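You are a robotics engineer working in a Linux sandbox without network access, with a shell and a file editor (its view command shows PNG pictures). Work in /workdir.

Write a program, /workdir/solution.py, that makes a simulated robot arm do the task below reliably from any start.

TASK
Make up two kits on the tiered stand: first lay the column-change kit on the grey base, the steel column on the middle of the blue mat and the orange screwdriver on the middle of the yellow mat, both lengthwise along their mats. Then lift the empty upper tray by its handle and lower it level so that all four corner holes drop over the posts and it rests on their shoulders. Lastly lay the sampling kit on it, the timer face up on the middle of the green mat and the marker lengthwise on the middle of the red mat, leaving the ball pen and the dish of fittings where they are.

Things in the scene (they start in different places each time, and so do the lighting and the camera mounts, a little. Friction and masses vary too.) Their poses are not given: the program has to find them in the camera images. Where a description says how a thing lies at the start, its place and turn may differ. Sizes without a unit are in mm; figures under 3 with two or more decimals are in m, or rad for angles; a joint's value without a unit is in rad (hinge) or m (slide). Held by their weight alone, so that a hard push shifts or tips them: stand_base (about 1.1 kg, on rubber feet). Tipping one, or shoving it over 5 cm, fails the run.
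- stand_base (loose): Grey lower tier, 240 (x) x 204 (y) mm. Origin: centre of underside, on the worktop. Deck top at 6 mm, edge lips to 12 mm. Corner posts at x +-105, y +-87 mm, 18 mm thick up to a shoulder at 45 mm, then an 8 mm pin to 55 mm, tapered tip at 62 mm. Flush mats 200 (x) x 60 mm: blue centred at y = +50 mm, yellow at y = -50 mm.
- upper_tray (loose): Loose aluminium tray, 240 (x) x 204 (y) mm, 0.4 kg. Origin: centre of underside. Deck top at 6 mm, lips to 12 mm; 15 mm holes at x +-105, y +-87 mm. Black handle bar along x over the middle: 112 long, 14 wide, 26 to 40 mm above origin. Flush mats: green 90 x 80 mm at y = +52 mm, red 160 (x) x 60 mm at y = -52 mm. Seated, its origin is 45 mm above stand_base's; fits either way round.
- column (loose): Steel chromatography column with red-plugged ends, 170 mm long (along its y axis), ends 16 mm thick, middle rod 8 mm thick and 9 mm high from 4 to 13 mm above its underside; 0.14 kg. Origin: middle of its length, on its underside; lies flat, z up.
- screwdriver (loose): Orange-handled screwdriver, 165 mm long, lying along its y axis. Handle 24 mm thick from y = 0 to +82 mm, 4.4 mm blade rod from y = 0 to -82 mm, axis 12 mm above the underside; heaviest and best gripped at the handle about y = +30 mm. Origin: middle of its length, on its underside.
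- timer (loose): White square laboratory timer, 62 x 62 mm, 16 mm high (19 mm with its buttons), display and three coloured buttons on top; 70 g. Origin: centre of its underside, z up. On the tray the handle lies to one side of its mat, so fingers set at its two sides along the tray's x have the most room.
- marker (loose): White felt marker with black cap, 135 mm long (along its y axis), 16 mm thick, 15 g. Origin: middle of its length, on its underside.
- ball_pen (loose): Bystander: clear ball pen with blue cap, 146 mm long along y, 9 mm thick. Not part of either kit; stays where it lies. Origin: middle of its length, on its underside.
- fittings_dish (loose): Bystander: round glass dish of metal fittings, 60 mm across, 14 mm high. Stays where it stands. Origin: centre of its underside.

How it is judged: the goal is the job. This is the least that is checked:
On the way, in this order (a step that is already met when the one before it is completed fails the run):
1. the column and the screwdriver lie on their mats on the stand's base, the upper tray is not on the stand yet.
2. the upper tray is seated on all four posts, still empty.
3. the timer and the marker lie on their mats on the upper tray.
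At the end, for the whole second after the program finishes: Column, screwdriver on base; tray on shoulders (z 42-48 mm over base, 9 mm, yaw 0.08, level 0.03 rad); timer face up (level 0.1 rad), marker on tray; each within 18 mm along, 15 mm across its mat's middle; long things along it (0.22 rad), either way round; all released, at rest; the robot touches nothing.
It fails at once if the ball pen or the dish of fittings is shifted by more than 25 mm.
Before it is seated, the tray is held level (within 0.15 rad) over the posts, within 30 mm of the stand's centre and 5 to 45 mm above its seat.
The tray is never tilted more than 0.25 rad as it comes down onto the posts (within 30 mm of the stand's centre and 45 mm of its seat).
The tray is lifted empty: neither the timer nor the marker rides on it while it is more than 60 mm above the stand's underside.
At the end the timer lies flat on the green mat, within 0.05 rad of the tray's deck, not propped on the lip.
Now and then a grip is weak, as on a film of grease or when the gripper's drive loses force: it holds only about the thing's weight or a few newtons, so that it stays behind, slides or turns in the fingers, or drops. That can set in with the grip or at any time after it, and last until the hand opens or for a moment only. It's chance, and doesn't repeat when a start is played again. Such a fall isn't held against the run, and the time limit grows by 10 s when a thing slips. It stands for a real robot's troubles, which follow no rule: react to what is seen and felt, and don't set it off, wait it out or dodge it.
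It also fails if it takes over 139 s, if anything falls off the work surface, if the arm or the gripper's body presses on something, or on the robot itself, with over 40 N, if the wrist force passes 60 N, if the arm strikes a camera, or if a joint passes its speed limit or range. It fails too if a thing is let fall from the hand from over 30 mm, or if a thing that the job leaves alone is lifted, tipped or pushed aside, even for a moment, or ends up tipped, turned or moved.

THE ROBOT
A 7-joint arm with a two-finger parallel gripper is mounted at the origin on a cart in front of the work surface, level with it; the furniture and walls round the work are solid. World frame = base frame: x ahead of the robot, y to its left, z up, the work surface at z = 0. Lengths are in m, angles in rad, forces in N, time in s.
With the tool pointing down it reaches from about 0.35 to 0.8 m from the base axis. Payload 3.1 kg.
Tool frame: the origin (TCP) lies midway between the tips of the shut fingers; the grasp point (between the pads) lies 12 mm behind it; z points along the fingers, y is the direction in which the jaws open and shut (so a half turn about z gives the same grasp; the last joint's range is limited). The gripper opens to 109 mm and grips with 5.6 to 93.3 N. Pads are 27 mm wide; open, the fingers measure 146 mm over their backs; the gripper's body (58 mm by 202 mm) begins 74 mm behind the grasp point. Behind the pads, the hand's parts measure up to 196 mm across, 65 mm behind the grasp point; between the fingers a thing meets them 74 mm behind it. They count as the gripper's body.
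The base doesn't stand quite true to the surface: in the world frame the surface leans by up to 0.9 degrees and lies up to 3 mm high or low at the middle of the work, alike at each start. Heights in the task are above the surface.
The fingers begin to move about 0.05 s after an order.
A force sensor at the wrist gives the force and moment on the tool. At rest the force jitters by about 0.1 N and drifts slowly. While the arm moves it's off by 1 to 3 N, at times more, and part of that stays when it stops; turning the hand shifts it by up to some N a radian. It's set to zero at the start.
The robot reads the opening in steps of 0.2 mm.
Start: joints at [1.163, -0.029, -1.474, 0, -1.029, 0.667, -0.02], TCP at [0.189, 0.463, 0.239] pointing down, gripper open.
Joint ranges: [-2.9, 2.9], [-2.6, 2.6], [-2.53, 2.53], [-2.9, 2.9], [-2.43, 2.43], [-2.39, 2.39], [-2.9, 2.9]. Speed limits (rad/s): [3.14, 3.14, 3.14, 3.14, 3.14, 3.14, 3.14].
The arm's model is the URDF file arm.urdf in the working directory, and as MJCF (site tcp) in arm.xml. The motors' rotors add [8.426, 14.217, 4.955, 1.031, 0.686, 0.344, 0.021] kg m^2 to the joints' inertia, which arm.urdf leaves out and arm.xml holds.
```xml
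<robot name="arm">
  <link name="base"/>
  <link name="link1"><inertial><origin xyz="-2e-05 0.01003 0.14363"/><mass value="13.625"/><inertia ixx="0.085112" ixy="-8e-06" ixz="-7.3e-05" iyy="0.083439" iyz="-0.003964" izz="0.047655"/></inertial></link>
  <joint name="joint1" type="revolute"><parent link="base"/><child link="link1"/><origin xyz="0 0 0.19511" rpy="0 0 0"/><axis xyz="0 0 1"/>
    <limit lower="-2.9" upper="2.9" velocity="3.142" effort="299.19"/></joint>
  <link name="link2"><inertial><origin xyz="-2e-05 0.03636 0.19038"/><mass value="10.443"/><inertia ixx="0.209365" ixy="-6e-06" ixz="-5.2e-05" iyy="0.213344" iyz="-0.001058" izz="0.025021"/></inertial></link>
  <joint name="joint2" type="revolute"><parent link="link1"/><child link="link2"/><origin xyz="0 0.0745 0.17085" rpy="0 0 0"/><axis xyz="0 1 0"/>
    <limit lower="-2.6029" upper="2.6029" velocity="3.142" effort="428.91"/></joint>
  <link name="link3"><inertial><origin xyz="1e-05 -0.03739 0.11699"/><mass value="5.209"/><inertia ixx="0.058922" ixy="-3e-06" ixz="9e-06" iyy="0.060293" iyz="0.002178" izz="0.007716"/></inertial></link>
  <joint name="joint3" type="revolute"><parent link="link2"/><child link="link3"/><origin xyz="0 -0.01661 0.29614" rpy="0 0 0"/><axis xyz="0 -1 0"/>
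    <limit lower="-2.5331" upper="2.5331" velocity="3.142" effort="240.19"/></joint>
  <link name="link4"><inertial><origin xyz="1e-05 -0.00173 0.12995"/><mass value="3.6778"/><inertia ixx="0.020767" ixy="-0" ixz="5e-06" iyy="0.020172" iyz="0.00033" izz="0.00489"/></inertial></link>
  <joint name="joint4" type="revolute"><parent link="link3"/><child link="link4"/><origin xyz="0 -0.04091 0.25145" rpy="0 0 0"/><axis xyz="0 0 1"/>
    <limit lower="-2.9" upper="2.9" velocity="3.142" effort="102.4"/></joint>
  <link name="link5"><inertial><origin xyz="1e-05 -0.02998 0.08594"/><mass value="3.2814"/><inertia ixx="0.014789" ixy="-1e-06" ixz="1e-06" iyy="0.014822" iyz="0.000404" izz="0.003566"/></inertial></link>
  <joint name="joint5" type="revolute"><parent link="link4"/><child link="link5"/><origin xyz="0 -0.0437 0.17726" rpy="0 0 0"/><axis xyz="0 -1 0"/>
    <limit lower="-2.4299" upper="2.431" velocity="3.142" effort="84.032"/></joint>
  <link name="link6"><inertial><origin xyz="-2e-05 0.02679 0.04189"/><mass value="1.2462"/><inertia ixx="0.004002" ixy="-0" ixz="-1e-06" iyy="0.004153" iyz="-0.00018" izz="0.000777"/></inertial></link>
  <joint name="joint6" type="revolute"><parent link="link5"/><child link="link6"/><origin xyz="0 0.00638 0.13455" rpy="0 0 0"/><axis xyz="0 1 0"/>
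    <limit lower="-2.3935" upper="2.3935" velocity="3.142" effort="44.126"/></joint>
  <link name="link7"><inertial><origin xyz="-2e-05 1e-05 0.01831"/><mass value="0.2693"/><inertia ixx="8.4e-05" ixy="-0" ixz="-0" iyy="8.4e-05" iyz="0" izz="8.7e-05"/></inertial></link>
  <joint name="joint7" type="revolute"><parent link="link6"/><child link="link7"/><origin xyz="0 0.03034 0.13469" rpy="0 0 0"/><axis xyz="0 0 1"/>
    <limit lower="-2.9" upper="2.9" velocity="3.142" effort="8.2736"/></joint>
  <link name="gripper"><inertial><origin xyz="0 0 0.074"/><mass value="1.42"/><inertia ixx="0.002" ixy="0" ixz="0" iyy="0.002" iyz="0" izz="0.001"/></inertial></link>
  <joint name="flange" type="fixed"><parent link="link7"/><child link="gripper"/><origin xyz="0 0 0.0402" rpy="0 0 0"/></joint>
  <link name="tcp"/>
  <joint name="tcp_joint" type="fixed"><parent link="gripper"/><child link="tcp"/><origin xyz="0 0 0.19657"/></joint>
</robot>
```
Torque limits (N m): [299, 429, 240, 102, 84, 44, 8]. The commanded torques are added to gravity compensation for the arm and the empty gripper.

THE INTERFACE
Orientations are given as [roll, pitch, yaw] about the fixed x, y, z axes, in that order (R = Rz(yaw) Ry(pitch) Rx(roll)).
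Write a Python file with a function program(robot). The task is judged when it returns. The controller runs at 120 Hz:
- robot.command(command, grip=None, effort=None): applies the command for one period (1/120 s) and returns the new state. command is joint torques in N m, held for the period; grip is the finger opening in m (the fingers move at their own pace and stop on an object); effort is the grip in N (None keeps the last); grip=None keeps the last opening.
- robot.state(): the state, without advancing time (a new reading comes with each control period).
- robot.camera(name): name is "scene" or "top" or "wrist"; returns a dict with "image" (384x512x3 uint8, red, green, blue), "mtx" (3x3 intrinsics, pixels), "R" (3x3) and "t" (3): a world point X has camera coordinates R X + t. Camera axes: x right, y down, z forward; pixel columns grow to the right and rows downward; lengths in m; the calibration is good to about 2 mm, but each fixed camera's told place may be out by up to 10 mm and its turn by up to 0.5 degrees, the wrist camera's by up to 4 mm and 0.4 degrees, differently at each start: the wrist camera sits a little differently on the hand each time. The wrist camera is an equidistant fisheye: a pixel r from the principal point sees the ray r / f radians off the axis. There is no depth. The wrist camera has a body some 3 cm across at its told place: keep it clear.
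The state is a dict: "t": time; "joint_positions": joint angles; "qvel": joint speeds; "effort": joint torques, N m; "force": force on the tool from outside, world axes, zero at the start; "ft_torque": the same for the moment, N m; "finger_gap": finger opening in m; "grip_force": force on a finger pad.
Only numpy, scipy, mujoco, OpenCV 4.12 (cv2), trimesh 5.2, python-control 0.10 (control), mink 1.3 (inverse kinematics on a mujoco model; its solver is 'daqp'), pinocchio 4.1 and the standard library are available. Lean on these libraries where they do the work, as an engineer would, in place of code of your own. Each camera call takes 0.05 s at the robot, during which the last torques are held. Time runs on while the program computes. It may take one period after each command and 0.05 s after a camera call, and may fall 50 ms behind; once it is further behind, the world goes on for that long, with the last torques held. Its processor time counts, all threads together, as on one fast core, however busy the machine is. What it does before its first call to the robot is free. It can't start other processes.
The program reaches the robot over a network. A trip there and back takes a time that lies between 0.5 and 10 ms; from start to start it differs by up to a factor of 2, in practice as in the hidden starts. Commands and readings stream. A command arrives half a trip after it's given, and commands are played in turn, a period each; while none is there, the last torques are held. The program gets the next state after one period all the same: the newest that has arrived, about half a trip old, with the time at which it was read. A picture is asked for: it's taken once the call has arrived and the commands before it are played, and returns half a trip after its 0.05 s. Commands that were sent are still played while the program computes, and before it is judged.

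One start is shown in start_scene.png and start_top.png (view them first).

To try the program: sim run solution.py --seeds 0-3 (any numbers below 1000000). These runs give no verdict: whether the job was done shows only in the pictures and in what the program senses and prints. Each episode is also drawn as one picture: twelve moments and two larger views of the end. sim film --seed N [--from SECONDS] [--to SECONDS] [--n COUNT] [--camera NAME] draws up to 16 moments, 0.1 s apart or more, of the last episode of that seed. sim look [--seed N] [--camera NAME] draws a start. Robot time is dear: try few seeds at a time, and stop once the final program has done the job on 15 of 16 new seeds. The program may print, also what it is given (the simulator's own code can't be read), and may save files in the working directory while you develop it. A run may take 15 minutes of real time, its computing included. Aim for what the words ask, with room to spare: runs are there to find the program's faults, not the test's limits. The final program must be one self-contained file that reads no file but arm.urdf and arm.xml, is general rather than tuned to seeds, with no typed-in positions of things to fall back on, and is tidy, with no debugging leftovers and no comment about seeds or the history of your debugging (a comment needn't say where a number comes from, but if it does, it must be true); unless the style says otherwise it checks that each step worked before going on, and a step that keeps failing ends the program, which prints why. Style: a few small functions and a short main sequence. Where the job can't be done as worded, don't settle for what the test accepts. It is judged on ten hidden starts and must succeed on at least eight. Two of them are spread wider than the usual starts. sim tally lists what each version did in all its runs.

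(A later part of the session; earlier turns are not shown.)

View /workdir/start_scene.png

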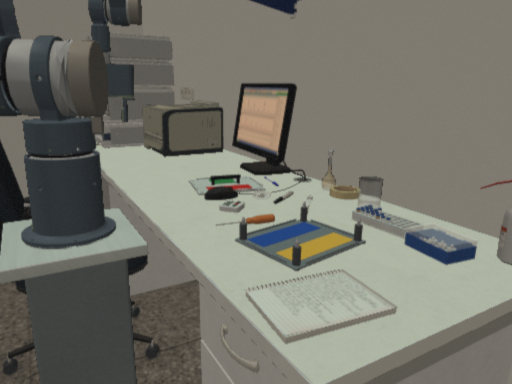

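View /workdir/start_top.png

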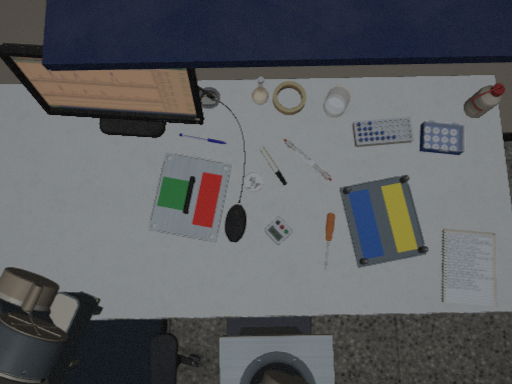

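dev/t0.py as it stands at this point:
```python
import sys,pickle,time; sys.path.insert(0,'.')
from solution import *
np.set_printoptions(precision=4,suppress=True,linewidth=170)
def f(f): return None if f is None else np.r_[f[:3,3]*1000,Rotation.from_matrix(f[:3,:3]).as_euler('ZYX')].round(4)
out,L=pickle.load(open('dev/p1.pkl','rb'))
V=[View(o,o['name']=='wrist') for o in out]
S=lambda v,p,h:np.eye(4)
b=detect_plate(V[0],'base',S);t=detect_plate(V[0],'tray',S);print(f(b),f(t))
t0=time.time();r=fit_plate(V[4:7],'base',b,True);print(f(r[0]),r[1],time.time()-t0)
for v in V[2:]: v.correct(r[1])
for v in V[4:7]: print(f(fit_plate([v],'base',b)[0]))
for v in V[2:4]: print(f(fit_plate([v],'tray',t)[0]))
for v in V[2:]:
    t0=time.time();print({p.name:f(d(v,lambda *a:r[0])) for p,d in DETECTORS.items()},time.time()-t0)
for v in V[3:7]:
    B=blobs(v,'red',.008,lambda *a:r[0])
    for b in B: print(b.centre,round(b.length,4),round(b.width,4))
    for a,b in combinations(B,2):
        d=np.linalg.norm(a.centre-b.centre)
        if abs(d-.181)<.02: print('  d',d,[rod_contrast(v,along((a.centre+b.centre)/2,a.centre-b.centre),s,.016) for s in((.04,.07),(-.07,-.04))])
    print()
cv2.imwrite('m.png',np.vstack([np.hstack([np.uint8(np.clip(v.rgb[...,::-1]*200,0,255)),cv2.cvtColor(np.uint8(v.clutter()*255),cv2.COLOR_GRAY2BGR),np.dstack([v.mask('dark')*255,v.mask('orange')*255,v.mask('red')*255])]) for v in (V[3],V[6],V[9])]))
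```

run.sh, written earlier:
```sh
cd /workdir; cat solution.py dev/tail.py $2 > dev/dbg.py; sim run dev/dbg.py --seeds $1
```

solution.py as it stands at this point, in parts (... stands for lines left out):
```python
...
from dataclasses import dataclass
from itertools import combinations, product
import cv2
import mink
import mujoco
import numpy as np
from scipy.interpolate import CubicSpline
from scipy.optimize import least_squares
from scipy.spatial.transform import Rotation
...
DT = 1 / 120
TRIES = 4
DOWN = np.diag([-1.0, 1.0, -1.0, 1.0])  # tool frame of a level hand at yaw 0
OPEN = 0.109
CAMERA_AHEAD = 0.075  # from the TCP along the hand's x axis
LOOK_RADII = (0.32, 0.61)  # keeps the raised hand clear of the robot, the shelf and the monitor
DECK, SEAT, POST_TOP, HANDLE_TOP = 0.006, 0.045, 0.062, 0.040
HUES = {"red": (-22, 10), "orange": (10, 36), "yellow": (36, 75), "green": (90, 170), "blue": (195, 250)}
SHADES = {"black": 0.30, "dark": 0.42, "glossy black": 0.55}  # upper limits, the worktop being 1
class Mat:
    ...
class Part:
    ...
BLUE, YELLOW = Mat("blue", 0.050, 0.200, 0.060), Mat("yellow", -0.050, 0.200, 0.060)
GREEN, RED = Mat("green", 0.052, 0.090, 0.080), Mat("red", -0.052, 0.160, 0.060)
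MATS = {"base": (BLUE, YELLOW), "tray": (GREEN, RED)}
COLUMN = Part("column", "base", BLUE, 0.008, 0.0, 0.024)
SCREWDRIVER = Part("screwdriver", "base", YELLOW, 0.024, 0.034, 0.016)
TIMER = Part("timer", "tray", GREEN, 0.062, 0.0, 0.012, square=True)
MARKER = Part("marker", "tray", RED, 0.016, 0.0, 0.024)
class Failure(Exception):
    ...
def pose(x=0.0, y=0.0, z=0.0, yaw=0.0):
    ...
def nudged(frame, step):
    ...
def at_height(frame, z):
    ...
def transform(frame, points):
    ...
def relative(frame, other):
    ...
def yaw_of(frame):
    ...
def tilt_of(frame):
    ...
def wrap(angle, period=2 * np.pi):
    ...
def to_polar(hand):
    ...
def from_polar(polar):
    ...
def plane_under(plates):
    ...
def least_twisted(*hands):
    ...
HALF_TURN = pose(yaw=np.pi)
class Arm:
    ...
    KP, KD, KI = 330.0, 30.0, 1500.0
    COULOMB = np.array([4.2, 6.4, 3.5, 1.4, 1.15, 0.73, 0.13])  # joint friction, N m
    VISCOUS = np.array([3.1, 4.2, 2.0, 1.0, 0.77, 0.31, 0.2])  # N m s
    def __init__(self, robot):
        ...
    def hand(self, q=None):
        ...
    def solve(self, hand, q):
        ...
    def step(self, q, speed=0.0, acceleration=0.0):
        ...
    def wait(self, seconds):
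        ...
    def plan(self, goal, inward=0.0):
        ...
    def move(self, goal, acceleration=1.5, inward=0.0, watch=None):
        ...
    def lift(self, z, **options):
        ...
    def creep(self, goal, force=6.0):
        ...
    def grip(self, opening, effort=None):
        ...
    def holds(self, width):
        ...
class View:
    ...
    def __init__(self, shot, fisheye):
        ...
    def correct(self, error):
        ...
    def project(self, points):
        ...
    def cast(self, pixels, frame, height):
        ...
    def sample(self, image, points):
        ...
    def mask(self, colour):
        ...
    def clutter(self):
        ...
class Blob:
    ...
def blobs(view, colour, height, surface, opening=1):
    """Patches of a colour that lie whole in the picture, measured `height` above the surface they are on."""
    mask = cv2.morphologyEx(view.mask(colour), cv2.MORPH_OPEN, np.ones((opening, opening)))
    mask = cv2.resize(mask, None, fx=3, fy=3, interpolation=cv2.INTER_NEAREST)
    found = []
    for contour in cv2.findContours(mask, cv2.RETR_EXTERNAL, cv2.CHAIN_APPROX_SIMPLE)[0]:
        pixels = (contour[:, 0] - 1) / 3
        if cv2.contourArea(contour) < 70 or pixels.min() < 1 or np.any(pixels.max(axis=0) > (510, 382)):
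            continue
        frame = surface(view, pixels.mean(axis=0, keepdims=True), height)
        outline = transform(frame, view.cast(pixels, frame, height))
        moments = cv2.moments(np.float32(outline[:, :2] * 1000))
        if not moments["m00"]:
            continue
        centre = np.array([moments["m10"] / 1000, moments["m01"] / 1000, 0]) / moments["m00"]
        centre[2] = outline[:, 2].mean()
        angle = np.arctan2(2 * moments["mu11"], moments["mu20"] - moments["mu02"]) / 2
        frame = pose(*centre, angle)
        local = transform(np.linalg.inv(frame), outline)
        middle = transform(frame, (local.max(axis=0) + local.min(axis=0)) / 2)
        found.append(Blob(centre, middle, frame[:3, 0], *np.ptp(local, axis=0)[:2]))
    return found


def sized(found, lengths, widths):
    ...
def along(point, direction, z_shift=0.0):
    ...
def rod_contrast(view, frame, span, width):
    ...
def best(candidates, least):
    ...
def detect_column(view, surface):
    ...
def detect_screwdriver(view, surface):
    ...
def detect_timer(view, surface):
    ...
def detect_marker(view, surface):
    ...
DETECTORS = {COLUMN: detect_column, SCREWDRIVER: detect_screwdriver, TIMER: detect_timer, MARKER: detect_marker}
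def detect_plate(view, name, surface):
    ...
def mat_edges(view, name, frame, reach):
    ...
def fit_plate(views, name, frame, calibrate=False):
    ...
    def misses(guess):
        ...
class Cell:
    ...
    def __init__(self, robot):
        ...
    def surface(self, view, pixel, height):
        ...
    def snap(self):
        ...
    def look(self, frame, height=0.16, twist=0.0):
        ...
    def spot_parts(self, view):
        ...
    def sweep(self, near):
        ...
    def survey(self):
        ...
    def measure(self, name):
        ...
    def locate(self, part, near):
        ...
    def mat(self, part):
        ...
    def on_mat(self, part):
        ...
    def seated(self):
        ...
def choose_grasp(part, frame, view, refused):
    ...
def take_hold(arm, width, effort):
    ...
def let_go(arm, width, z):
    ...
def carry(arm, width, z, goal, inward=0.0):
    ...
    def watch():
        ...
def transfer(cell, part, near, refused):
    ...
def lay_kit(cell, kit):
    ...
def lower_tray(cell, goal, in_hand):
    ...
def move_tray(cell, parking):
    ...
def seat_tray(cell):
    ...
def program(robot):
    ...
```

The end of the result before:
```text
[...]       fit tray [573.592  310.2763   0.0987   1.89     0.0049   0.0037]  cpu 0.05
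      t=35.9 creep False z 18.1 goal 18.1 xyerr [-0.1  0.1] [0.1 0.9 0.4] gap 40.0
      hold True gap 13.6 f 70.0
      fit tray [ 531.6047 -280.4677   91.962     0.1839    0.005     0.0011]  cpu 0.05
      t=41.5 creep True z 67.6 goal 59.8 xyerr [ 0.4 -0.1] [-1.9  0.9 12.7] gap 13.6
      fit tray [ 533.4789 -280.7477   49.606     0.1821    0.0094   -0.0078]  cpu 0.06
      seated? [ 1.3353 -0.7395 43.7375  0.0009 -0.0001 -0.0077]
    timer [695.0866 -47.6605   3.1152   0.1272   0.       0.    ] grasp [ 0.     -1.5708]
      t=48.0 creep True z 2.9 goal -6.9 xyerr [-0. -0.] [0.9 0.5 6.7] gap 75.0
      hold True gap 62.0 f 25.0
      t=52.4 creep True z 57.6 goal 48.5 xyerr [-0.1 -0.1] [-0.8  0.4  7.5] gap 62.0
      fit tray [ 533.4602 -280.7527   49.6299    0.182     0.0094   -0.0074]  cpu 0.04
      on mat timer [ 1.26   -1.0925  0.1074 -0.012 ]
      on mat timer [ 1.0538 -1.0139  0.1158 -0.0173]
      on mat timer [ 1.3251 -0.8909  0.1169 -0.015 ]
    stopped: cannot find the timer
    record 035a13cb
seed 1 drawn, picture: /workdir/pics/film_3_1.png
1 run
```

```bash
cd /workdir; cat > dev/show.py <<'E'
import sys,pickle; sys.path.insert(0,'.')
from solution import *
r=pickle.load(open(f'dev/rec_{sys.argv[1]}.pkl','rb')); S=r['shots']
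idx=eval(sys.argv[2]) if len(sys.argv)>2 else range(len(S)); ims=[]
for i in idx:
    if i>=len(S): break
    s=S[i]; im=s['image'][:290,:,::-1].copy(); v=View(s,s['name']=='wrist'); v.correct(s.get('err',np.zeros(6)))
    for n,f in s.get('found',{}).items():
        L,W={'timer':(.031,.031),'column':(.095,.008),'marker':(.0675,.008),'screwdriver':(.082,.012)}[n]
        cv2.polylines(im,[np.int32(v.project(transform(f,np.array([[L,W,.012],[-L,W,.012],[-L,-W,.012],[L,-W,.012]])))*8)],True,(255,0,255),1,cv2.LINE_AA,3)
    if 'grasp' in s:
        n,w,f,c=s['grasp']
        for g in(1,-1):
            a,b=g*(w/2+.0065),g*(w/2+.025)
            cv2.polylines(im,[np.int32(v.project(transform(f,np.array([[.0135,a,.008],[-.0135,a,.008],[-.0135,b,.008],[.0135,b,.008]]))))],True,(0,160,0),1)
    cv2.putText(im,'%d t=%.1f'%(i,s['time']),(5,283),0,.5,(255,255,255)); ims.append(im)
while len(ims)%3: ims.append(ims[0]*0)
cv2.imwrite('m.png',np.vstack([np.hstack(ims[i:i+3]) for i in range(0,len(ims),3)]))
E
python3 dev/show.py 035a13cb 'range(5,20)'
```

View /workdir/m.png

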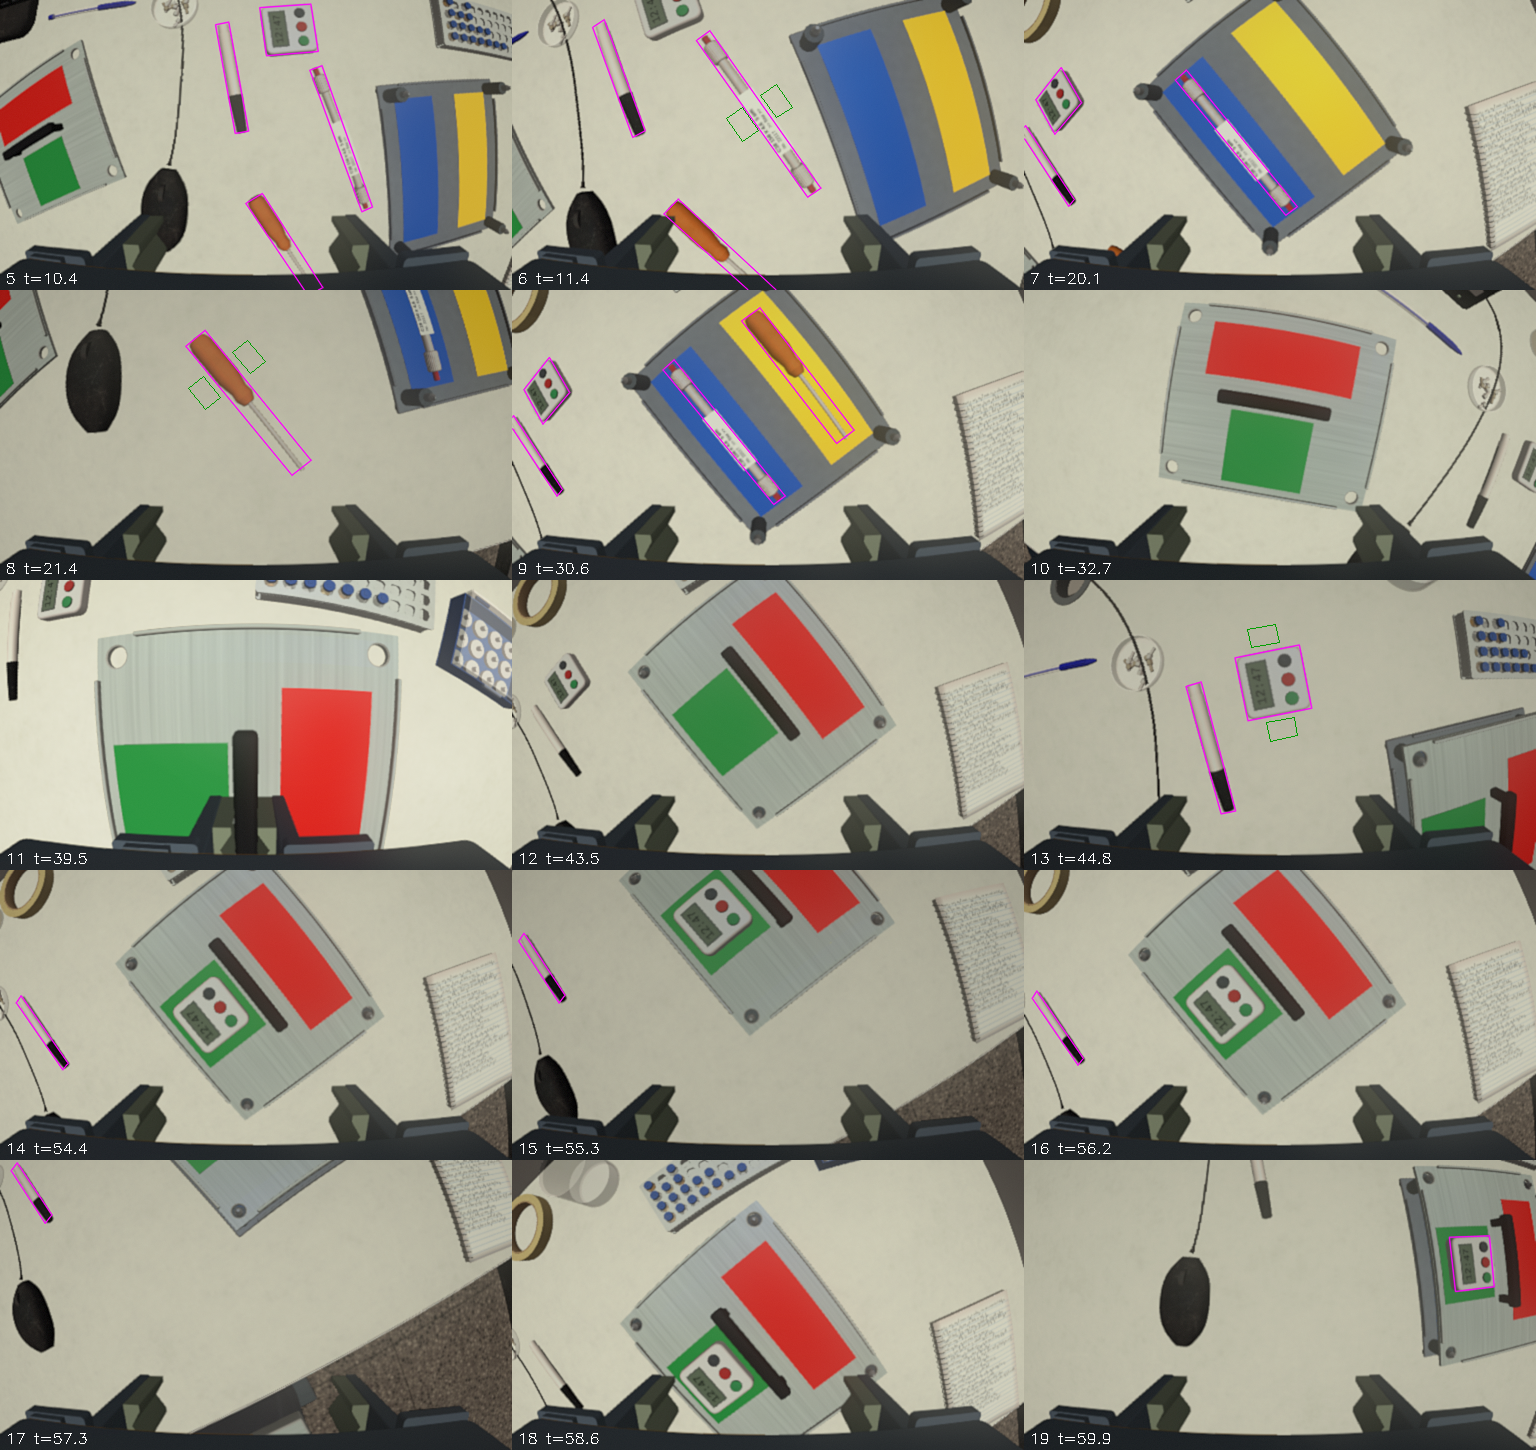

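```bash
cd /workdir; python3 - <<'E'
s=open('solution.py').read()
def R(a,b):
    global s
    assert s.count(a)==1,a
    s=s.replace(a,b)
R('cv2.RETR_EXTERNAL','cv2.RETR_LIST')
R('''        if cv2.contourArea(contour) < 70 or pixels''','''        area = -cv2.contourArea(contour, oriented=True)  # negative for a hole
        if area < 70 or pixels''')
open('solution.py','w').write(s)
E
python3 dev/t0.py | sed -n 9p; bash dev/run.sh 11,12,15
```

```text
{'column': array([ 560.032 , -115.4114,    5.2537,   -2.7386,    0.    ,    0.    ]), 'screwdriver': array([421.1894, -46.9628,   5.8153,   0.5453,   0.    ,   0.    ]), 'timer': array([694.465 , -46.5424,   3.9934,   0.1303,   0.    ,   0.    ]), 'marker': array([635.7362,  20.5548,   4.607 ,   0.1785,   0.    ,   0.    ])} 0.039092063903808594
seed 11: ran (68.86 s, 0.82 s of it while the program computed)
  peaks (forces smoothed over 0.04 s; joint_speed as a share of its limit): {'wrist_N': 8.61, 'joint_speed': 0.62}
  printed:
      fit base [551.5475 256.8602  -0.2592  -0.1894   0.004    0.0011] [-0.0004 -0.0026 -0.0005  0.0003 -0.0052 -0.0009] cpu 0.24
      fit tray [ 385.4069 -315.7295    2.5861    1.5342    0.0091    0.0069]  cpu 0.06
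    column [525.5781  33.4095   0.6366   3.0589   0.       0.    ] grasp [0.     3.1416]
      t=12.7 creep True z 3.0 goal -9.4 xyerr [-0. -0.] [-1.8  0.6 24.5] gap 20.9
      hold True gap 8.8 f 25.0
      t=17.2 creep True z 8.4 goal 1.6 xyerr [ 0.  -0.1] [-0.6 -1.5  7.5] gap 8.8
      fit base [551.4933 256.8885  -0.2291  -0.1895   0.0017   0.003 ]  cpu 0.05
      on mat column [ 0.495   0.3756 -0.      3.1408]
      on mat column [ 0.4254 -0.1894 -0.0013  3.1387]
      on mat column [ 0.4021 -0.372   0.      3.1403]
    screwdriver [ 649.5589 -165.6403    0.5515   -0.6755    0.        0.    ] grasp [34.  0.]
      t=25.8 creep True z 3.8 goal -9.4 xyerr [ 0. -0.] [-1.   1.5 29.2] gap 37.0
      hold True gap 22.7 f 25.0
      t=30.6 creep True z 8.9 goal 2.3 xyerr [0.1 0. ] [-1.1 -0.2 13.7] gap 22.7
      fit base [551.5118 256.8845  -0.2677  -0.1895   0.003    0.0034]  cpu 0.05
      on mat column [ 0.5065  0.344  -0.0001  3.1414]
      on mat screwdriver [ 0.7015  0.6751 -0.1302 -0.0049]
      fit tray [ 385.3275 -315.7504    2.3568    1.5334    0.0053    0.0057]  cpu 0.05
      t=37.4 creep False z 20.4 goal 20.4 xyerr [ 0.1 -0.1] [0.2 0.5 0.3] gap 40.0
      hold True gap 13.6 f 70.0
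      fit tray [551.4826 257.2165  86.8      2.9495   0.0018   0.0015]  cpu 0.05
      t=42.9 creep True z 60.6 goal 52.6 xyerr [ 0.2 -0. ] [-2.4 -0.6 13.3] gap 13.6
      fit tray [552.3631 255.9813  42.9673   2.9513  -0.0051   0.0075]  cpu 0.05
      seated? [ 0.8744 -0.5785 43.24    3.1408 -0.002   0.0109]
    timer [698.3102  20.96    -0.1678  -0.9974   0.       0.    ] grasp [0. 0.]
      t=49.0 creep True z 2.4 goal -10.2 xyerr [ 0. -0.] [ 1.   0.5 23.7] gap 75.0
      hold True gap 62.0 f 25.0
      t=54.0 creep True z 54.2 goal 45.4 xyerr [0.1 0. ] [ 0.5 -0.5 14. ] gap 62.0
      fit tray [552.3459 255.9988  43.0237   2.9514  -0.0036   0.0076]  cpu 0.05
      on mat timer [-0.7531 -0.8125 -0.0495 -1.5788]
    marker [ 513.4282 -128.276     1.3487    1.7801    0.        0.    ] grasp [0.     3.1416]
      t=60.4 creep True z 4.2 goal -8.7 xyerr [0.  0.1] [-0.6  0.3 28.5] gap 29.0
      hold True gap 14.3 f 25.0
      t=65.3 creep True z 53.3 goal 44.9 xyerr [ 0.1 -0. ] [-0.5 -0.7  9.7] gap 14.3
      fit tray [552.3691 255.981   42.9638   2.9514  -0.005    0.0067]  cpu 0.05
      on mat timer [-0.8463 -0.7688 -0.073  -1.575 ]
      on mat marker [-1.5244  2.4083 -0.219   0.0067]
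      seated? [ 0.8803 -0.5777 43.2366  3.1409 -0.002   0.0101]
    both kits are made up
    record 036c1acf
seed 12: ran (72.96 s, 0.58 s of it while the program computed)
  peaks (forces smoothed over 0.04 s; joint_speed as a share of its limit): {'wrist_N': 17.18, 'joint_speed': 0.62}
  printed:
      fit base [ 360.5899 -244.2906    8.6956   -0.1302    0.0043   -0.0017] [-0.0001  0.002   0.0005  0.0012  0.003   0.0007] cpu 0.22
      fit tray [452.1027 341.5852   2.3178   2.343    0.0015   0.0085]  cpu 0.06
    column [525.9511  29.7239   5.0083   3.0573   0.       0.    ] grasp [0.     3.1416]
      t=14.5 creep True z 3.0 goal -5.0 xyerr [0.  0.1] [-2.4  0.6 28. ] gap 20.9
      hold True gap 8.8 f 25.0
      t=19.1 creep True z 12.8 goal 6.1 xyerr [ 0. -0.] [-2.7  0.7 23.7] gap 8.8
      fit base [ 360.6407 -244.2904    8.6201   -0.13      0.0059    0.0001]  cpu 0.05
      on mat column [ 1.1576 -0.4828  0.0014  3.1394]
    screwdriver [ 640.8093 -154.5697    6.5274   -2.3611    0.        0.    ] grasp [34.      3.1416]
      t=25.1 creep True z 3.9 goal -3.5 xyerr [0.2 0. ] [-3.7  0.1 30.7] gap 37.0
      hold True gap 22.7 f 25.0
      t=29.8 creep True z 12.6 goal 5.6 xyerr [ 0.2 -0.2] [-1.9  1.8 20.9] gap 22.2
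      fit base [ 359.6652 -247.1649    8.6755   -0.1267    0.0017    0.0003]  cpu 0.05
      on mat column [ 1.2043 -0.5139 -0.0009  3.1383]
      on mat screwdriver [ 0.8951 -2.8925  0.0716  3.1361]
      fit tray [452.105  341.6107   2.265    2.343    0.0029   0.0076]  cpu 0.05
      t=37.1 creep False z 20.2 goal 20.3 xyerr [-0.1 -0.1] [-0.4  1.1  0.4] gap 40.0
      hold True gap 13.7 f 70.0
      fit tray [ 359.1685 -247.2425   94.8702    3.012     0.0027    0.0028]  cpu 0.07
      t=42.7 creep True z 69.8 goal 62.3 xyerr [ 0.2 -0.2] [-1.8  1.2 12.9] gap 13.7
      fit tray [ 360.5878 -248.2973   52.1414    3.0137   -0.0032    0.0123]  cpu 0.07
      seated? [ 0.9831 -0.993  43.468   3.1405 -0.0015  0.0126]
    timer [619.4335 -71.6651   5.5925  -0.3485   0.       0.    ] grasp [0. 0.]
      t=48.3 creep True z 3.5 goal -4.4 xyerr [-0.  0.] [-0.5  1.5  9.8] gap 75.0
      hold True gap 62.0 f 25.0
      t=53.0 creep True z 59.0 goal 50.2 xyerr [-0.1 -0. ] [-1.4  0.1  8.2] gap 62.0
      fit tray [ 360.5801 -248.2879   52.1985    3.0136   -0.0058    0.0124]  cpu 0.05
      on mat timer [-0.5229  0.4049  0.0881  1.5757]
    marker [714.2072  63.6504   3.3173  -2.9597   0.       0.    ] grasp [0.     3.1416]
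      t=59.4 creep True z 1.8 goal -6.7 xyerr [0. 0.] [-2.1  0.6 20.8] gap 29.0
      hold False gap 14.4 f 5.2
    no hold on the marker
    marker [716.4325  61.3923   3.3302  -2.971    0.       0.    ] grasp [-0.      3.1416]
      t=64.7 creep True z 1.8 goal -6.7 xyerr [ 0.1 -0.1] [-2.2  0.9 23.8] gap 29.0
      hold True gap 15.1 f 25.0
      t=69.6 creep True z 57.6 goal 49.5 xyerr [0. 0.] [-1.8  0.4 13. ] gap 15.1
      fit tray [ 360.6179 -248.2691   52.1156    3.0133   -0.0064    0.0118]  cpu 0.04
      on mat timer [-0.4212  0.6103  0.0908  1.5625]
      on mat marker [-0.3267 -0.3367 -0.2799  0.0036]
      seated? [ 1.0094 -0.9613 43.4422  3.14   -0.0046  0.0121]
    both kits are made up
    record 034624de
seed 15: ran (72.38 s, 0.78 s of it while the program computed)
  peaks (forces smoothed over 0.04 s; joint_speed as a share of its limit): {'wrist_N': 10.05, 'joint_speed': 0.62}
  printed:
      fit base [378.9786 339.9802   4.7514  -0.183    0.0048  -0.0028] [0.0032 0.0017 0.0004 0.0057 0.0028 0.0006] cpu 0.26
      fit tray [ 501.9503 -350.2932    7.2644    2.9768   -0.0047    0.0031]  cpu 0.06
    column [441.1114 -39.5629   6.1516  -2.4615   0.       0.    ] grasp [0.     3.1416]
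      t=13.4 creep True z 3.9 goal -3.8 xyerr [-0.1  0. ] [-0.7 -0.2 12.3] gap 20.9
      hold True gap 8.8 f 25.0
      t=18.4 creep True z 8.6 goal 1.8 xyerr [-0.   0.1] [-1.2 -1.9 19.4] gap 8.8
      fit base [379.0068 339.9481   4.8583  -0.1831   0.0059  -0.0001]  cpu 0.05
      on mat column [ 0.7057  0.4372 -0.0003  3.141 ]
    screwdriver [707.8898  16.1658   4.8783  -2.8321   0.       0.    ] grasp [34.      3.1416]
      t=27.1 creep True z 2.4 goal -5.1 xyerr [ 0.1 -0. ] [-1.9  0.5 16.6] gap 37.0
      hold True gap 22.7 f 25.0
      t=32.1 creep True z 9.3 goal 2.1 xyerr [-0.1 -0. ] [-0.5 -0.4 14.2] gap 22.7
      fit base [378.9829 339.9487   4.7882  -0.1833   0.0051   0.0012]  cpu 0.05
      on mat column [ 0.8041  0.3742 -0.      3.1409]
      on mat screwdriver [ 0.2608  0.7501  0.2106 -3.1393]
      fit tray [ 501.9675 -350.3011    7.1483    2.9768   -0.0054    0.0025]  cpu 0.05
      t=39.2 creep False z 25.2 goal 25.1 xyerr [0.1 0.1] [0.5 0.3 1. ] gap 40.0
      hold True gap 13.7 f 70.0
      fit tray [378.7648 340.0139  90.6595   2.9586   0.0002   0.0012]  cpu 0.06
      t=45.1 creep True z 66.1 goal 58.8 xyerr [0.2 0. ] [-0.9 -1.3 14.7] gap 13.7
      fit tray [379.7321 339.5355  48.5963   2.9582  -0.0037   0.0016]  cpu 0.08
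      seated? [ 0.5865 -0.2165 43.8121  3.1415  0.0014  0.0028]
    timer [ 475.9858 -154.7509    6.5754   -0.8744    0.        0.    ] grasp [0.     1.5708]
      t=52.0 creep True z 4.5 goal -3.4 xyerr [0.1 0.1] [-0.7  0.9  7.6] gap 75.0
      hold True gap 62.0 f 24.9
      t=56.9 creep True z 54.6 goal 46.1 xyerr [-0.   0.1] [ 1.2 -1.2 11.1] gap 62.0
      fit tray [379.7481 339.5472  48.5959   2.9585  -0.0024  -0.0004]  cpu 0.06
      on mat timer [-0.5963 -1.0232 -0.0062 -3.1319]
    marker [628.0974 -86.6637   5.7498   0.7094   0.       0.    ] grasp [0. 0.]
      t=63.6 creep True z 3.2 goal -4.3 xyerr [-0.  0.] [-2.6  0.2 27.7] gap 29.0
      hold True gap 15.1 f 25.0
      t=68.6 creep True z 53.6 goal 45.5 xyerr [0.  0.2] [-0.4 -0.8 13.3] gap 15.1
      fit tray [379.7404 339.5539  48.4217   2.9577  -0.0034  -0.0013]  cpu 0.07
      on mat timer [-0.7018 -0.9322 -0.0199 -3.1263]
      on mat marker [-0.2696 -1.1857  0.1506  3.1407]
      seated? [ 0.5922 -0.1971 43.6374  3.141   0.0018 -0.0001]
    both kits are made up
    record 03775639
seed 11 drawn, picture: /workdir/pics/film_6_11.png
seed 12 drawn, picture: /workdir/pics/film_6_12.png
seed 15 drawn, picture: /workdir/pics/film_6_15.png
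3 run
```

```bash
cd /workdir; cat > dev/lg.py <<'E'
import sys,pickle; sys.path.insert(0,'.')
from solution import *
np.set_printoptions(precision=1,suppress=True,linewidth=170)
L=pickle.load(open(f'dev/rec_{sys.argv[1]}.pkl','rb'))['log']
class R:
    def state(s): return {'joint_positions':np.zeros(7)}
a=Arm(R()); t0,t1,n=float(sys.argv[2]),float(sys.argv[3]),int(sys.argv[4])
for l in L[(L[:,0]>t0)&(L[:,0]<t1)][::n]:
    h=a.hand(l[8:15]); print('%.2f'%l[0],h[:3,3]*1e3,'err',(a.hand(l[1:8])-h)[:3,3]*1e3,'F',l[15:18],'gap %.1f gf %.1f op %.0f'%(l[18]*1e3,l[19],l[20]*1e3))
E
python3 dev/lg.py 034624de 28.4 31.8 6; sim film --seed 12 --from 28 --to 31.5 --n 8 --camera wrist
```

```text
28.41 [ 319.8 -289.1   60.9] err [ 0.6 -0.4 -1.3] F [0.5 0.3 0.2] gap 22.2 gf 13.9 op 0
28.46 [ 320.  -289.1   53.9] err [ 0.5 -0.3 -1.5] F [-0.2  0.  -0.2] gap 22.2 gf 14.0 op 0
28.51 [ 320.  -289.2   47.6] err [ 0.4 -0.3 -1.7] F [-1.4  0.1 -1. ] gap 22.2 gf 14.0 op 0
28.56 [ 320.2 -289.4   42.8] err [ 0.2 -0.1 -1.7] F [-0.6 -0.1 -0.7] gap 22.2 gf 14.0 op 0
28.61 [ 320.4 -289.5   39.4] err [ 0.1  0.1 -1.7] F [ 0.1  1.1 -1.7] gap 22.2 gf 14.0 op 0
28.66 [ 320.6 -289.7   37.5] err [-0.1  0.2 -1.4] F [-0.2  0.5 -0.7] gap 22.2 gf 14.0 op 0
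28.71 [ 320.7 -289.8   36.7] err [-0.3  0.4 -1.1] F [-0.1  0.3 -0.7] gap 22.2 gf 14.0 op 0
28.76 [ 320.7 -289.9   36.4] err [-0.3  0.4 -0.7] F [-0.1  0.2  0.3] gap 22.2 gf 14.0 op 0
28.81 [ 320.5 -289.6   35.9] err [ 0.   0.1 -0.3] F [-0.5  0.3  0.2] gap 22.2 gf 14.0 op 0
28.86 [ 320.  -289.2   35.5] err [ 0.4 -0.3  0. ] F [-1.1  0.8  0.1] gap 22.2 gf 14.0 op 0
28.91 [ 320.3 -289.5   34.9] err [ 0.2  0.  -0.2] F [-0.6  0.4  0.6] gap 22.2 gf 14.0 op 0
28.96 [ 320.7 -289.8   33.7] err [-0.2  0.3 -0.2] F [-0.1  0.   0.4] gap 22.2 gf 14.0 op 0
29.01 [ 320.4 -289.6   31.9] err [0.1 0.1 0.3] F [-0.3  0.2  0.4] gap 22.2 gf 14.0 op 0
29.06 [ 320.2 -289.3   30.3] err [ 0.3 -0.2  0.7] F [-0.6  0.4  0.1] gap 22.2 gf 14.0 op 0
29.11 [ 320.3 -289.5   29.2] err [ 0.1 -0.   0.5] F [-0.3  0.5 -0.1] gap 22.2 gf 14.0 op 0
29.16 [ 320.6 -289.7   28.3] err [-0.2  0.3  0.1] F [-0.5 -0.2  0.2] gap 22.2 gf 14.0 op 0
29.21 [ 320.7 -289.8   27.2] err [-0.2  0.3 -0. ] F [-0.5 -0.5 -0.1] gap 22.2 gf 14.0 op 0
29.26 [ 320.5 -289.6   26. ] err [-0.1  0.2  0. ] F [ 0.2  0.5 -0.1] gap 22.2 gf 14.0 op 0
29.31 [ 320.4 -289.5   24.7] err [0.1 0.1 0. ] F [-0.2  0.8 -0. ] gap 22.2 gf 14.0 op 0
29.36 [ 320.4 -289.5   23.5] err [ 0.1  0.1 -0.1] F [-0.3  0.5  0.4] gap 22.2 gf 14.0 op 0
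29.41 [ 320.5 -289.6   22.4] err [ 0.   0.1 -0.1] F [-0.5  0.5  0.3] gap 22.2 gf 14.0 op 0
29.46 [ 320.4 -289.5   21.1] err [ 0.   0.1 -0.2] F [-1.2  0.3 -0.3] gap 22.2 gf 14.0 op 0
29.51 [ 320.4 -289.5   19.9] err [ 0.1  0.  -0.2] F [-1.   0.2  0. ] gap 22.2 gf 14.0 op 0
29.56 [ 320.4 -289.5   18.6] err [ 0.1  0.1 -0.2] F [-0.7  1.  -0.4] gap 22.2 gf 14.0 op 0
29.61 [ 320.5 -289.6   17.5] err [ 0.   0.1 -0.3] F [-0.3  0.5  1.6] gap 22.2 gf 14.0 op 0
29.66 [ 320.6 -289.7   16.4] err [-0.2  0.2 -0.4] F [-0.   0.1  1.5] gap 22.2 gf 14.0 op 0
29.71 [ 320.7 -289.7   15.1] err [-0.2  0.2 -0.4] F [-0.9  0.5  1.4] gap 22.2 gf 14.0 op 0
29.76 [ 320.6 -289.7   13.8] err [-0.2  0.2 -0.4] F [-0.3  0.4  1.2] gap 22.2 gf 14.0 op 0
29.81 [ 320.6 -289.6   12.6] err [-0.2  0.2 -0.4] F [-1.9  1.8 20.9] gap 22.2 gf 24.9 op 0
29.86 [ 321.4 -290.5   12.8] err [-0.8  0.9 -0.2] F [ 1.6 -1.   1.6] gap 22.2 gf 12.2 op 36
29.91 [ 321.4 -289.    12.8] err [-0.8 -0.7 -0.1] F [ 3.6  8.9 10.7] gap 26.6 gf 5.0 op 36
29.96 [ 321.1 -288.    12.8] err [-0.5 -1.7 -0.2] F [ 3.7 13.3 14.5] gap 32.6 gf 7.4 op 36
30.01 [ 320.9 -288.8   12.8] err [-0.3 -0.8 -0.2] F [ 1.6  7.7 11.4] gap 34.7 gf 5.8 op 36
30.06 [ 320.9 -288.7   12.8] err [-0.3 -0.9 -0.2] F [ 1.7  8.8 12.1] gap 35.6 gf 6.1 op 36
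30.11 [ 320.9 -288.6   12.8] err [-0.3 -1.  -0.2] F [ 2.   9.2 12.6] gap 35.7 gf 6.3 op 36
30.16 [ 320.9 -288.6   12.8] err [-0.3 -1.1 -0.2] F [ 2.   9.6 12.4] gap 35.9 gf 6.3 op 36
30.21 [ 320.8 -288.7   12.9] err [-0.2 -0.9  0.2] F [2.3 5.  2.3] gap 35.9 gf 1.2 op 36
30.26 [ 319.2 -289.1   14.8] err [ 1.4 -0.5  1.3] F [-1.2 -0.2 -4.3] gap 35.9 gf 0.0 op 36
30.31 [ 318.9 -288.9   21.3] err [ 1.8 -0.7  1.3] F [-1.1  1.4 -3.7] gap 35.9 gf 0.0 op 36
30.36 [ 320.3 -290.2   32. ] err [0.4 0.6 0.5] F [ 0.2 -0.7 -1.5] gap 36.1 gf 0.0 op 36
30.41 [ 321.3 -291.4   44.5] err [-0.7  1.8  0.3] F [-0.6 -1.1  1. ] gap 36.1 gf 0.0 op 36
30.46 [ 321.5 -291.5   56.9] err [-0.8  1.9  1.3] F [-1.4  0.3  1.8] gap 36.1 gf 0.0 op 36
30.51 [ 321.  -291.2   68.3] err [-0.4  1.5  2.6] F [-1.1  0.9  1.4] gap 36.1 gf 0.0 op 36
30.56 [ 320.7 -291.    77.9] err [-0.1  1.3  3.3] F [-1.3 -0.5  1.3] gap 36.1 gf 0.0 op 36
30.61 [ 320.6 -290.9   84.9] err [0.1 1.2 3.4] F [-1.4  0.2  2.5] gap 36.1 gf 0.0 op 36
30.66 [ 320.2 -290.5   88.7] err [0.5 0.9 3.1] F [-0.2  0.3  1.9] gap 36.1 gf 0.0 op 36
30.71 [ 319.6 -289.9   90. ] err [1.1 0.2 2.6] F [-0.3  0.9  0.9] gap 36.1 gf 0.0 op 36
30.76 [ 318.9 -289.3   90.8] err [ 1.7 -0.3  1.9] F [-0.4  0.4 -0.7] gap 36.1 gf 0.0 op 109
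30.81 [ 318.8 -288.7   93. ] err [1.6 0.3 0.5] F [-0.8  0.3 -1.2] gap 39.2 gf 0.0 op 109
30.86 [ 319.2 -286.4   96.2] err [ 0.8  0.9 -0.6] F [ 1.2  0.2 -1.1] gap 47.0 gf 0.0 op 109
30.91 [ 318.9 -281.7  100.3] err [ 0.4  1.3 -1. ] F [ 0.  -1.2 -1. ] gap 56.3 gf 0.0 op 109
30.96 [ 318.1 -274.8  105.5] err [-0.   1.6 -1.1] F [-0.8 -2.4 -1.1] gap 66.2 gf 0.0 op 109
31.01 [ 316.7 -266.3  111.7] err [-0.4  2.  -0.7] F [ 0.1  0.7 -1.7] gap 76.0 gf 0.0 op 109
31.06 [ 314.8 -256.6  118.6] err [-0.6  2.3 -0.2] F [-1.3 -1.4  1.9] gap 86.1 gf 0.0 op 109
31.11 [ 312.4 -246.3  125.9] err [-0.7  2.6  0.4] F [0.2 0.4 0.8] gap 96.3 gf 0.0 op 109
31.16 [ 309.8 -236.3  133.3] err [-0.9  3.   0.9] F [1.  1.9 1.3] gap 104.4 gf 0.0 op 109
31.21 [ 307. -227.  140.] err [-0.9  3.1  1.5] F [-0.3  2.8  2. ] gap 107.4 gf 0.0 op 109
31.26 [ 304.2 -218.8  145.9] err [-0.7  2.9  1.9] F [1.1 2.9 1.3] gap 108.4 gf 0.0 op 109
31.31 [ 301.9 -212.3  150.8] err [-0.6  2.6  1.9] F [-0.2  2.3  2. ] gap 108.8 gf 0.0 op 109
31.36 [ 300.2 -207.6  154.4] err [-0.5  2.2  1.7] F [-1.   1.2  2.8] gap 108.9 gf 0.0 op 109
31.41 [ 299.1 -204.8  156.6] err [-0.3  1.7  1.4] F [-1.4  0.9  2.1] gap 108.9 gf 0.0 op 109
31.46 [ 298.5 -203.2  157.5] err [0.1 1.  1.1] F [-0.7  1.3  1.8] gap 108.9 gf 0.0 op 109
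31.51 [ 297.9 -202.4  157.8] err [0.7 0.1 0.8] F [-0.8  0.2 -0. ] gap 108.9 gf 0.0 op 109
31.56 [ 297.6 -201.7  158.2] err [ 0.9 -0.5  0.4] F [-1.5  0.8  0.1] gap 108.9 gf 0.0 op 109
31.61 [ 298.1 -201.9  158.7] err [ 0.4 -0.3 -0.1] F [-0.6 -0.   1.2] gap 108.9 gf 0.0 op 109
31.66 [ 298.2 -202.   158.8] err [ 0.3 -0.2 -0.2] F [-0.2  0.1  0.8] gap 108.9 gf 0.0 op 109
picture: /workdir/pics/part_0_12.png
```

```bash
cd /workdir; cat > dev/t1.py <<'E'
import sys,pickle,glob; sys.path.insert(0,'.')
import solution as S
from solution import *
np.set_printoptions(precision=4,suppress=True,linewidth=170)
def f(f): return None if f is None else np.r_[f[:3,3]*1000,Rotation.from_matrix(f[:3,:3]).as_euler('ZYX')].round(4)
def fit(views,name,frame,cal,sb):
    n=12 if cal else 6
    spread=np.r_[np.array([0.05]*3+[0.3]*3+[0.003]*3+[0.005]*3)[:n],sb,sb]
    def misses(g):
        if cal:
            for v in views: v.correct(g[6:12])
        pl=nudged(frame,g); gaps=[]
        for v,(px,no,of) in zip(views,E):
            p=v.cast(px,pl,DECK); gaps.append((p*no).sum(1)-of-np.where(p[:,1]>0,g[-2],g[-1]))
        return np.r_[np.concatenate(gaps)/.0003,g/spread]
    g=np.zeros(len(spread))
    for reach in (.022,.008,.003):
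        E=[mat_edges(v,name,nudged(frame,g),reach) for v in views]
        g=least_squares(misses,g,x_scale=spread,loss='soft_l1',max_nfev=20,ftol=1e-4).x
    m=misses(g)[:-len(g)]
    return nudged(frame,g),g[6:],np.median(abs(m))*.3,len(m)
for k in ('036c1acf','034624de','03775639'):
  r=pickle.load(open(f'dev/rec_{k}.pkl','rb'))['shots']
  P=[s for s in r if 'plates' in s]
  for sb in (1e-7,.0005):
    V=[View(s,True) for s in r]
    b,g,m,n=fit(V[1:4],'base',P[0]['plates']['base'],True,sb); print(f(b),g,m,n)
    for v in V: v.correct(g[:6])
    t,g,m,n=fit([V[4]],'tray',P[0]['plates']['tray'],False,sb); print('   ',f(t),g*1000,m,n)
    b,g,m,n=fit([V[[i for i,s in enumerate(r) if 'screwdriver' in s.get('found',{}) and 'column' in s['found']][-1]]],'base',b,False,sb); print('   ',f(b),g*1000,m,n)
    t,g,m,n=fit([V[-1]],'tray',P[-1]['plates']['tray'],False,sb); print('    seat',f(relative(b,t)),g*1000,m,n)
E
python3 dev/t1.py
```

```text
[551.5449 256.8671  -0.2824  -0.1895   0.0039   0.0008] [-0.0004 -0.0026 -0.0005  0.0003 -0.0053 -0.0009 -0.     -0.    ] 0.10783817983417493 379
    [ 385.361  -315.719     2.5047    1.5342    0.0093    0.0054] [-0. -0.] 0.15548051450405764 128
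    [551.5123 256.8899  -0.3122  -0.1895   0.0031   0.0029] [-0. -0.] 0.09416683016443689 126
    seat [ 0.8734 -0.6488 43.2111  3.1409 -0.0021  0.0083] [-0. -0.] 0.1338956700305075 128
[551.5361 256.899    0.3214  -0.1896   0.004   -0.0078] [-0.0002 -0.0025 -0.0005  0.0005 -0.0058 -0.001  -0.0001 -0.0003] 0.07009817604754129 379
    [ 385.4248 -315.7869    4.7194    1.5341    0.006     0.0126] [-0.5409 -0.5182] 0.053916437316047845 128
    [551.5265 256.9207   0.2941  -0.1895   0.0036  -0.0056] [-0.064  -0.3262] 0.04327751757142523 126
    seat [ 0.8538 -0.9511 44.7919  3.1409 -0.0012  0.0036] [-0.5104 -0.5444] 0.05203705344868126 128
[ 360.59   -244.2909    8.7496   -0.1301    0.0044   -0.0018] [-0.0002  0.0021  0.0004  0.0014  0.0033  0.0007 -0.     -0.    ] 0.0718489203798771 380
    [452.0758 341.56     2.328    2.343    0.0019   0.0073] [-0. -0.] 0.1019370465459977 128
    [ 359.6662 -247.1655    8.7187   -0.1267    0.0017   -0.    ] [-0. -0.] 0.06866982418178415 126
    seat [ 1.0084 -1.0001 43.4102  3.14   -0.0047  0.0113] [-0. -0.] 0.14103484569343364 128
[ 360.5928 -244.2481    8.9568   -0.1302    0.0043   -0.0086] [-0.      0.002   0.0004  0.0012  0.0029  0.0007  0.     -0.0002] 0.05541655162208845 380
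    [452.1158 341.6194   3.9122   2.3429   0.0018   0.0064] [-0.3363 -0.45  ] 0.0455873993025221 128
    [ 359.663  -247.1465    8.9487   -0.1268    0.0015   -0.0033] [-0.0259 -0.1341] 0.04742113175007894 125
    seat [ 0.9984 -1.1059 44.8944  3.1403 -0.0034  0.0105] [-0.4    -0.4355] 0.06013507937595257 128
[378.9845 339.9793   4.7638  -0.183    0.0049  -0.0027] [0.0033 0.0018 0.0004 0.006  0.0027 0.0007 0.     0.    ] 0.07173871864283449 372
    [ 501.9464 -350.2998    7.2668    2.9768   -0.0044    0.003 ] [-0. -0.] 0.09902601404762625 128
    [378.984  339.9502   4.7819  -0.1834   0.0051   0.0012] [ 0. -0.] 0.0747701500301157 127
    seat [ 0.5981 -0.2031 43.6456  3.141   0.0017 -0.0006] [-0. -0.] 0.10970474605235163 128
[378.9891 340.0114   4.613   -0.183    0.0047  -0.009 ] [ 0.0033  0.0019  0.0005  0.0063  0.0025  0.0006  0.0002 -0.    ] 0.06504921602655322 373
    [ 501.9407 -350.2678    8.007     2.9767   -0.0041    0.0071] [-0.2252 -0.1538] 0.05319652425428629 128
    [378.9864 339.9782   4.7003  -0.1833   0.0051  -0.005 ] [ 0.1318 -0.0616] 0.07779987604360859 127
    seat [ 0.6059 -0.4816 44.6038  3.1411  0.0019 -0.0004] [-0.2735 -0.1488] 0.06406889947230222 128
```

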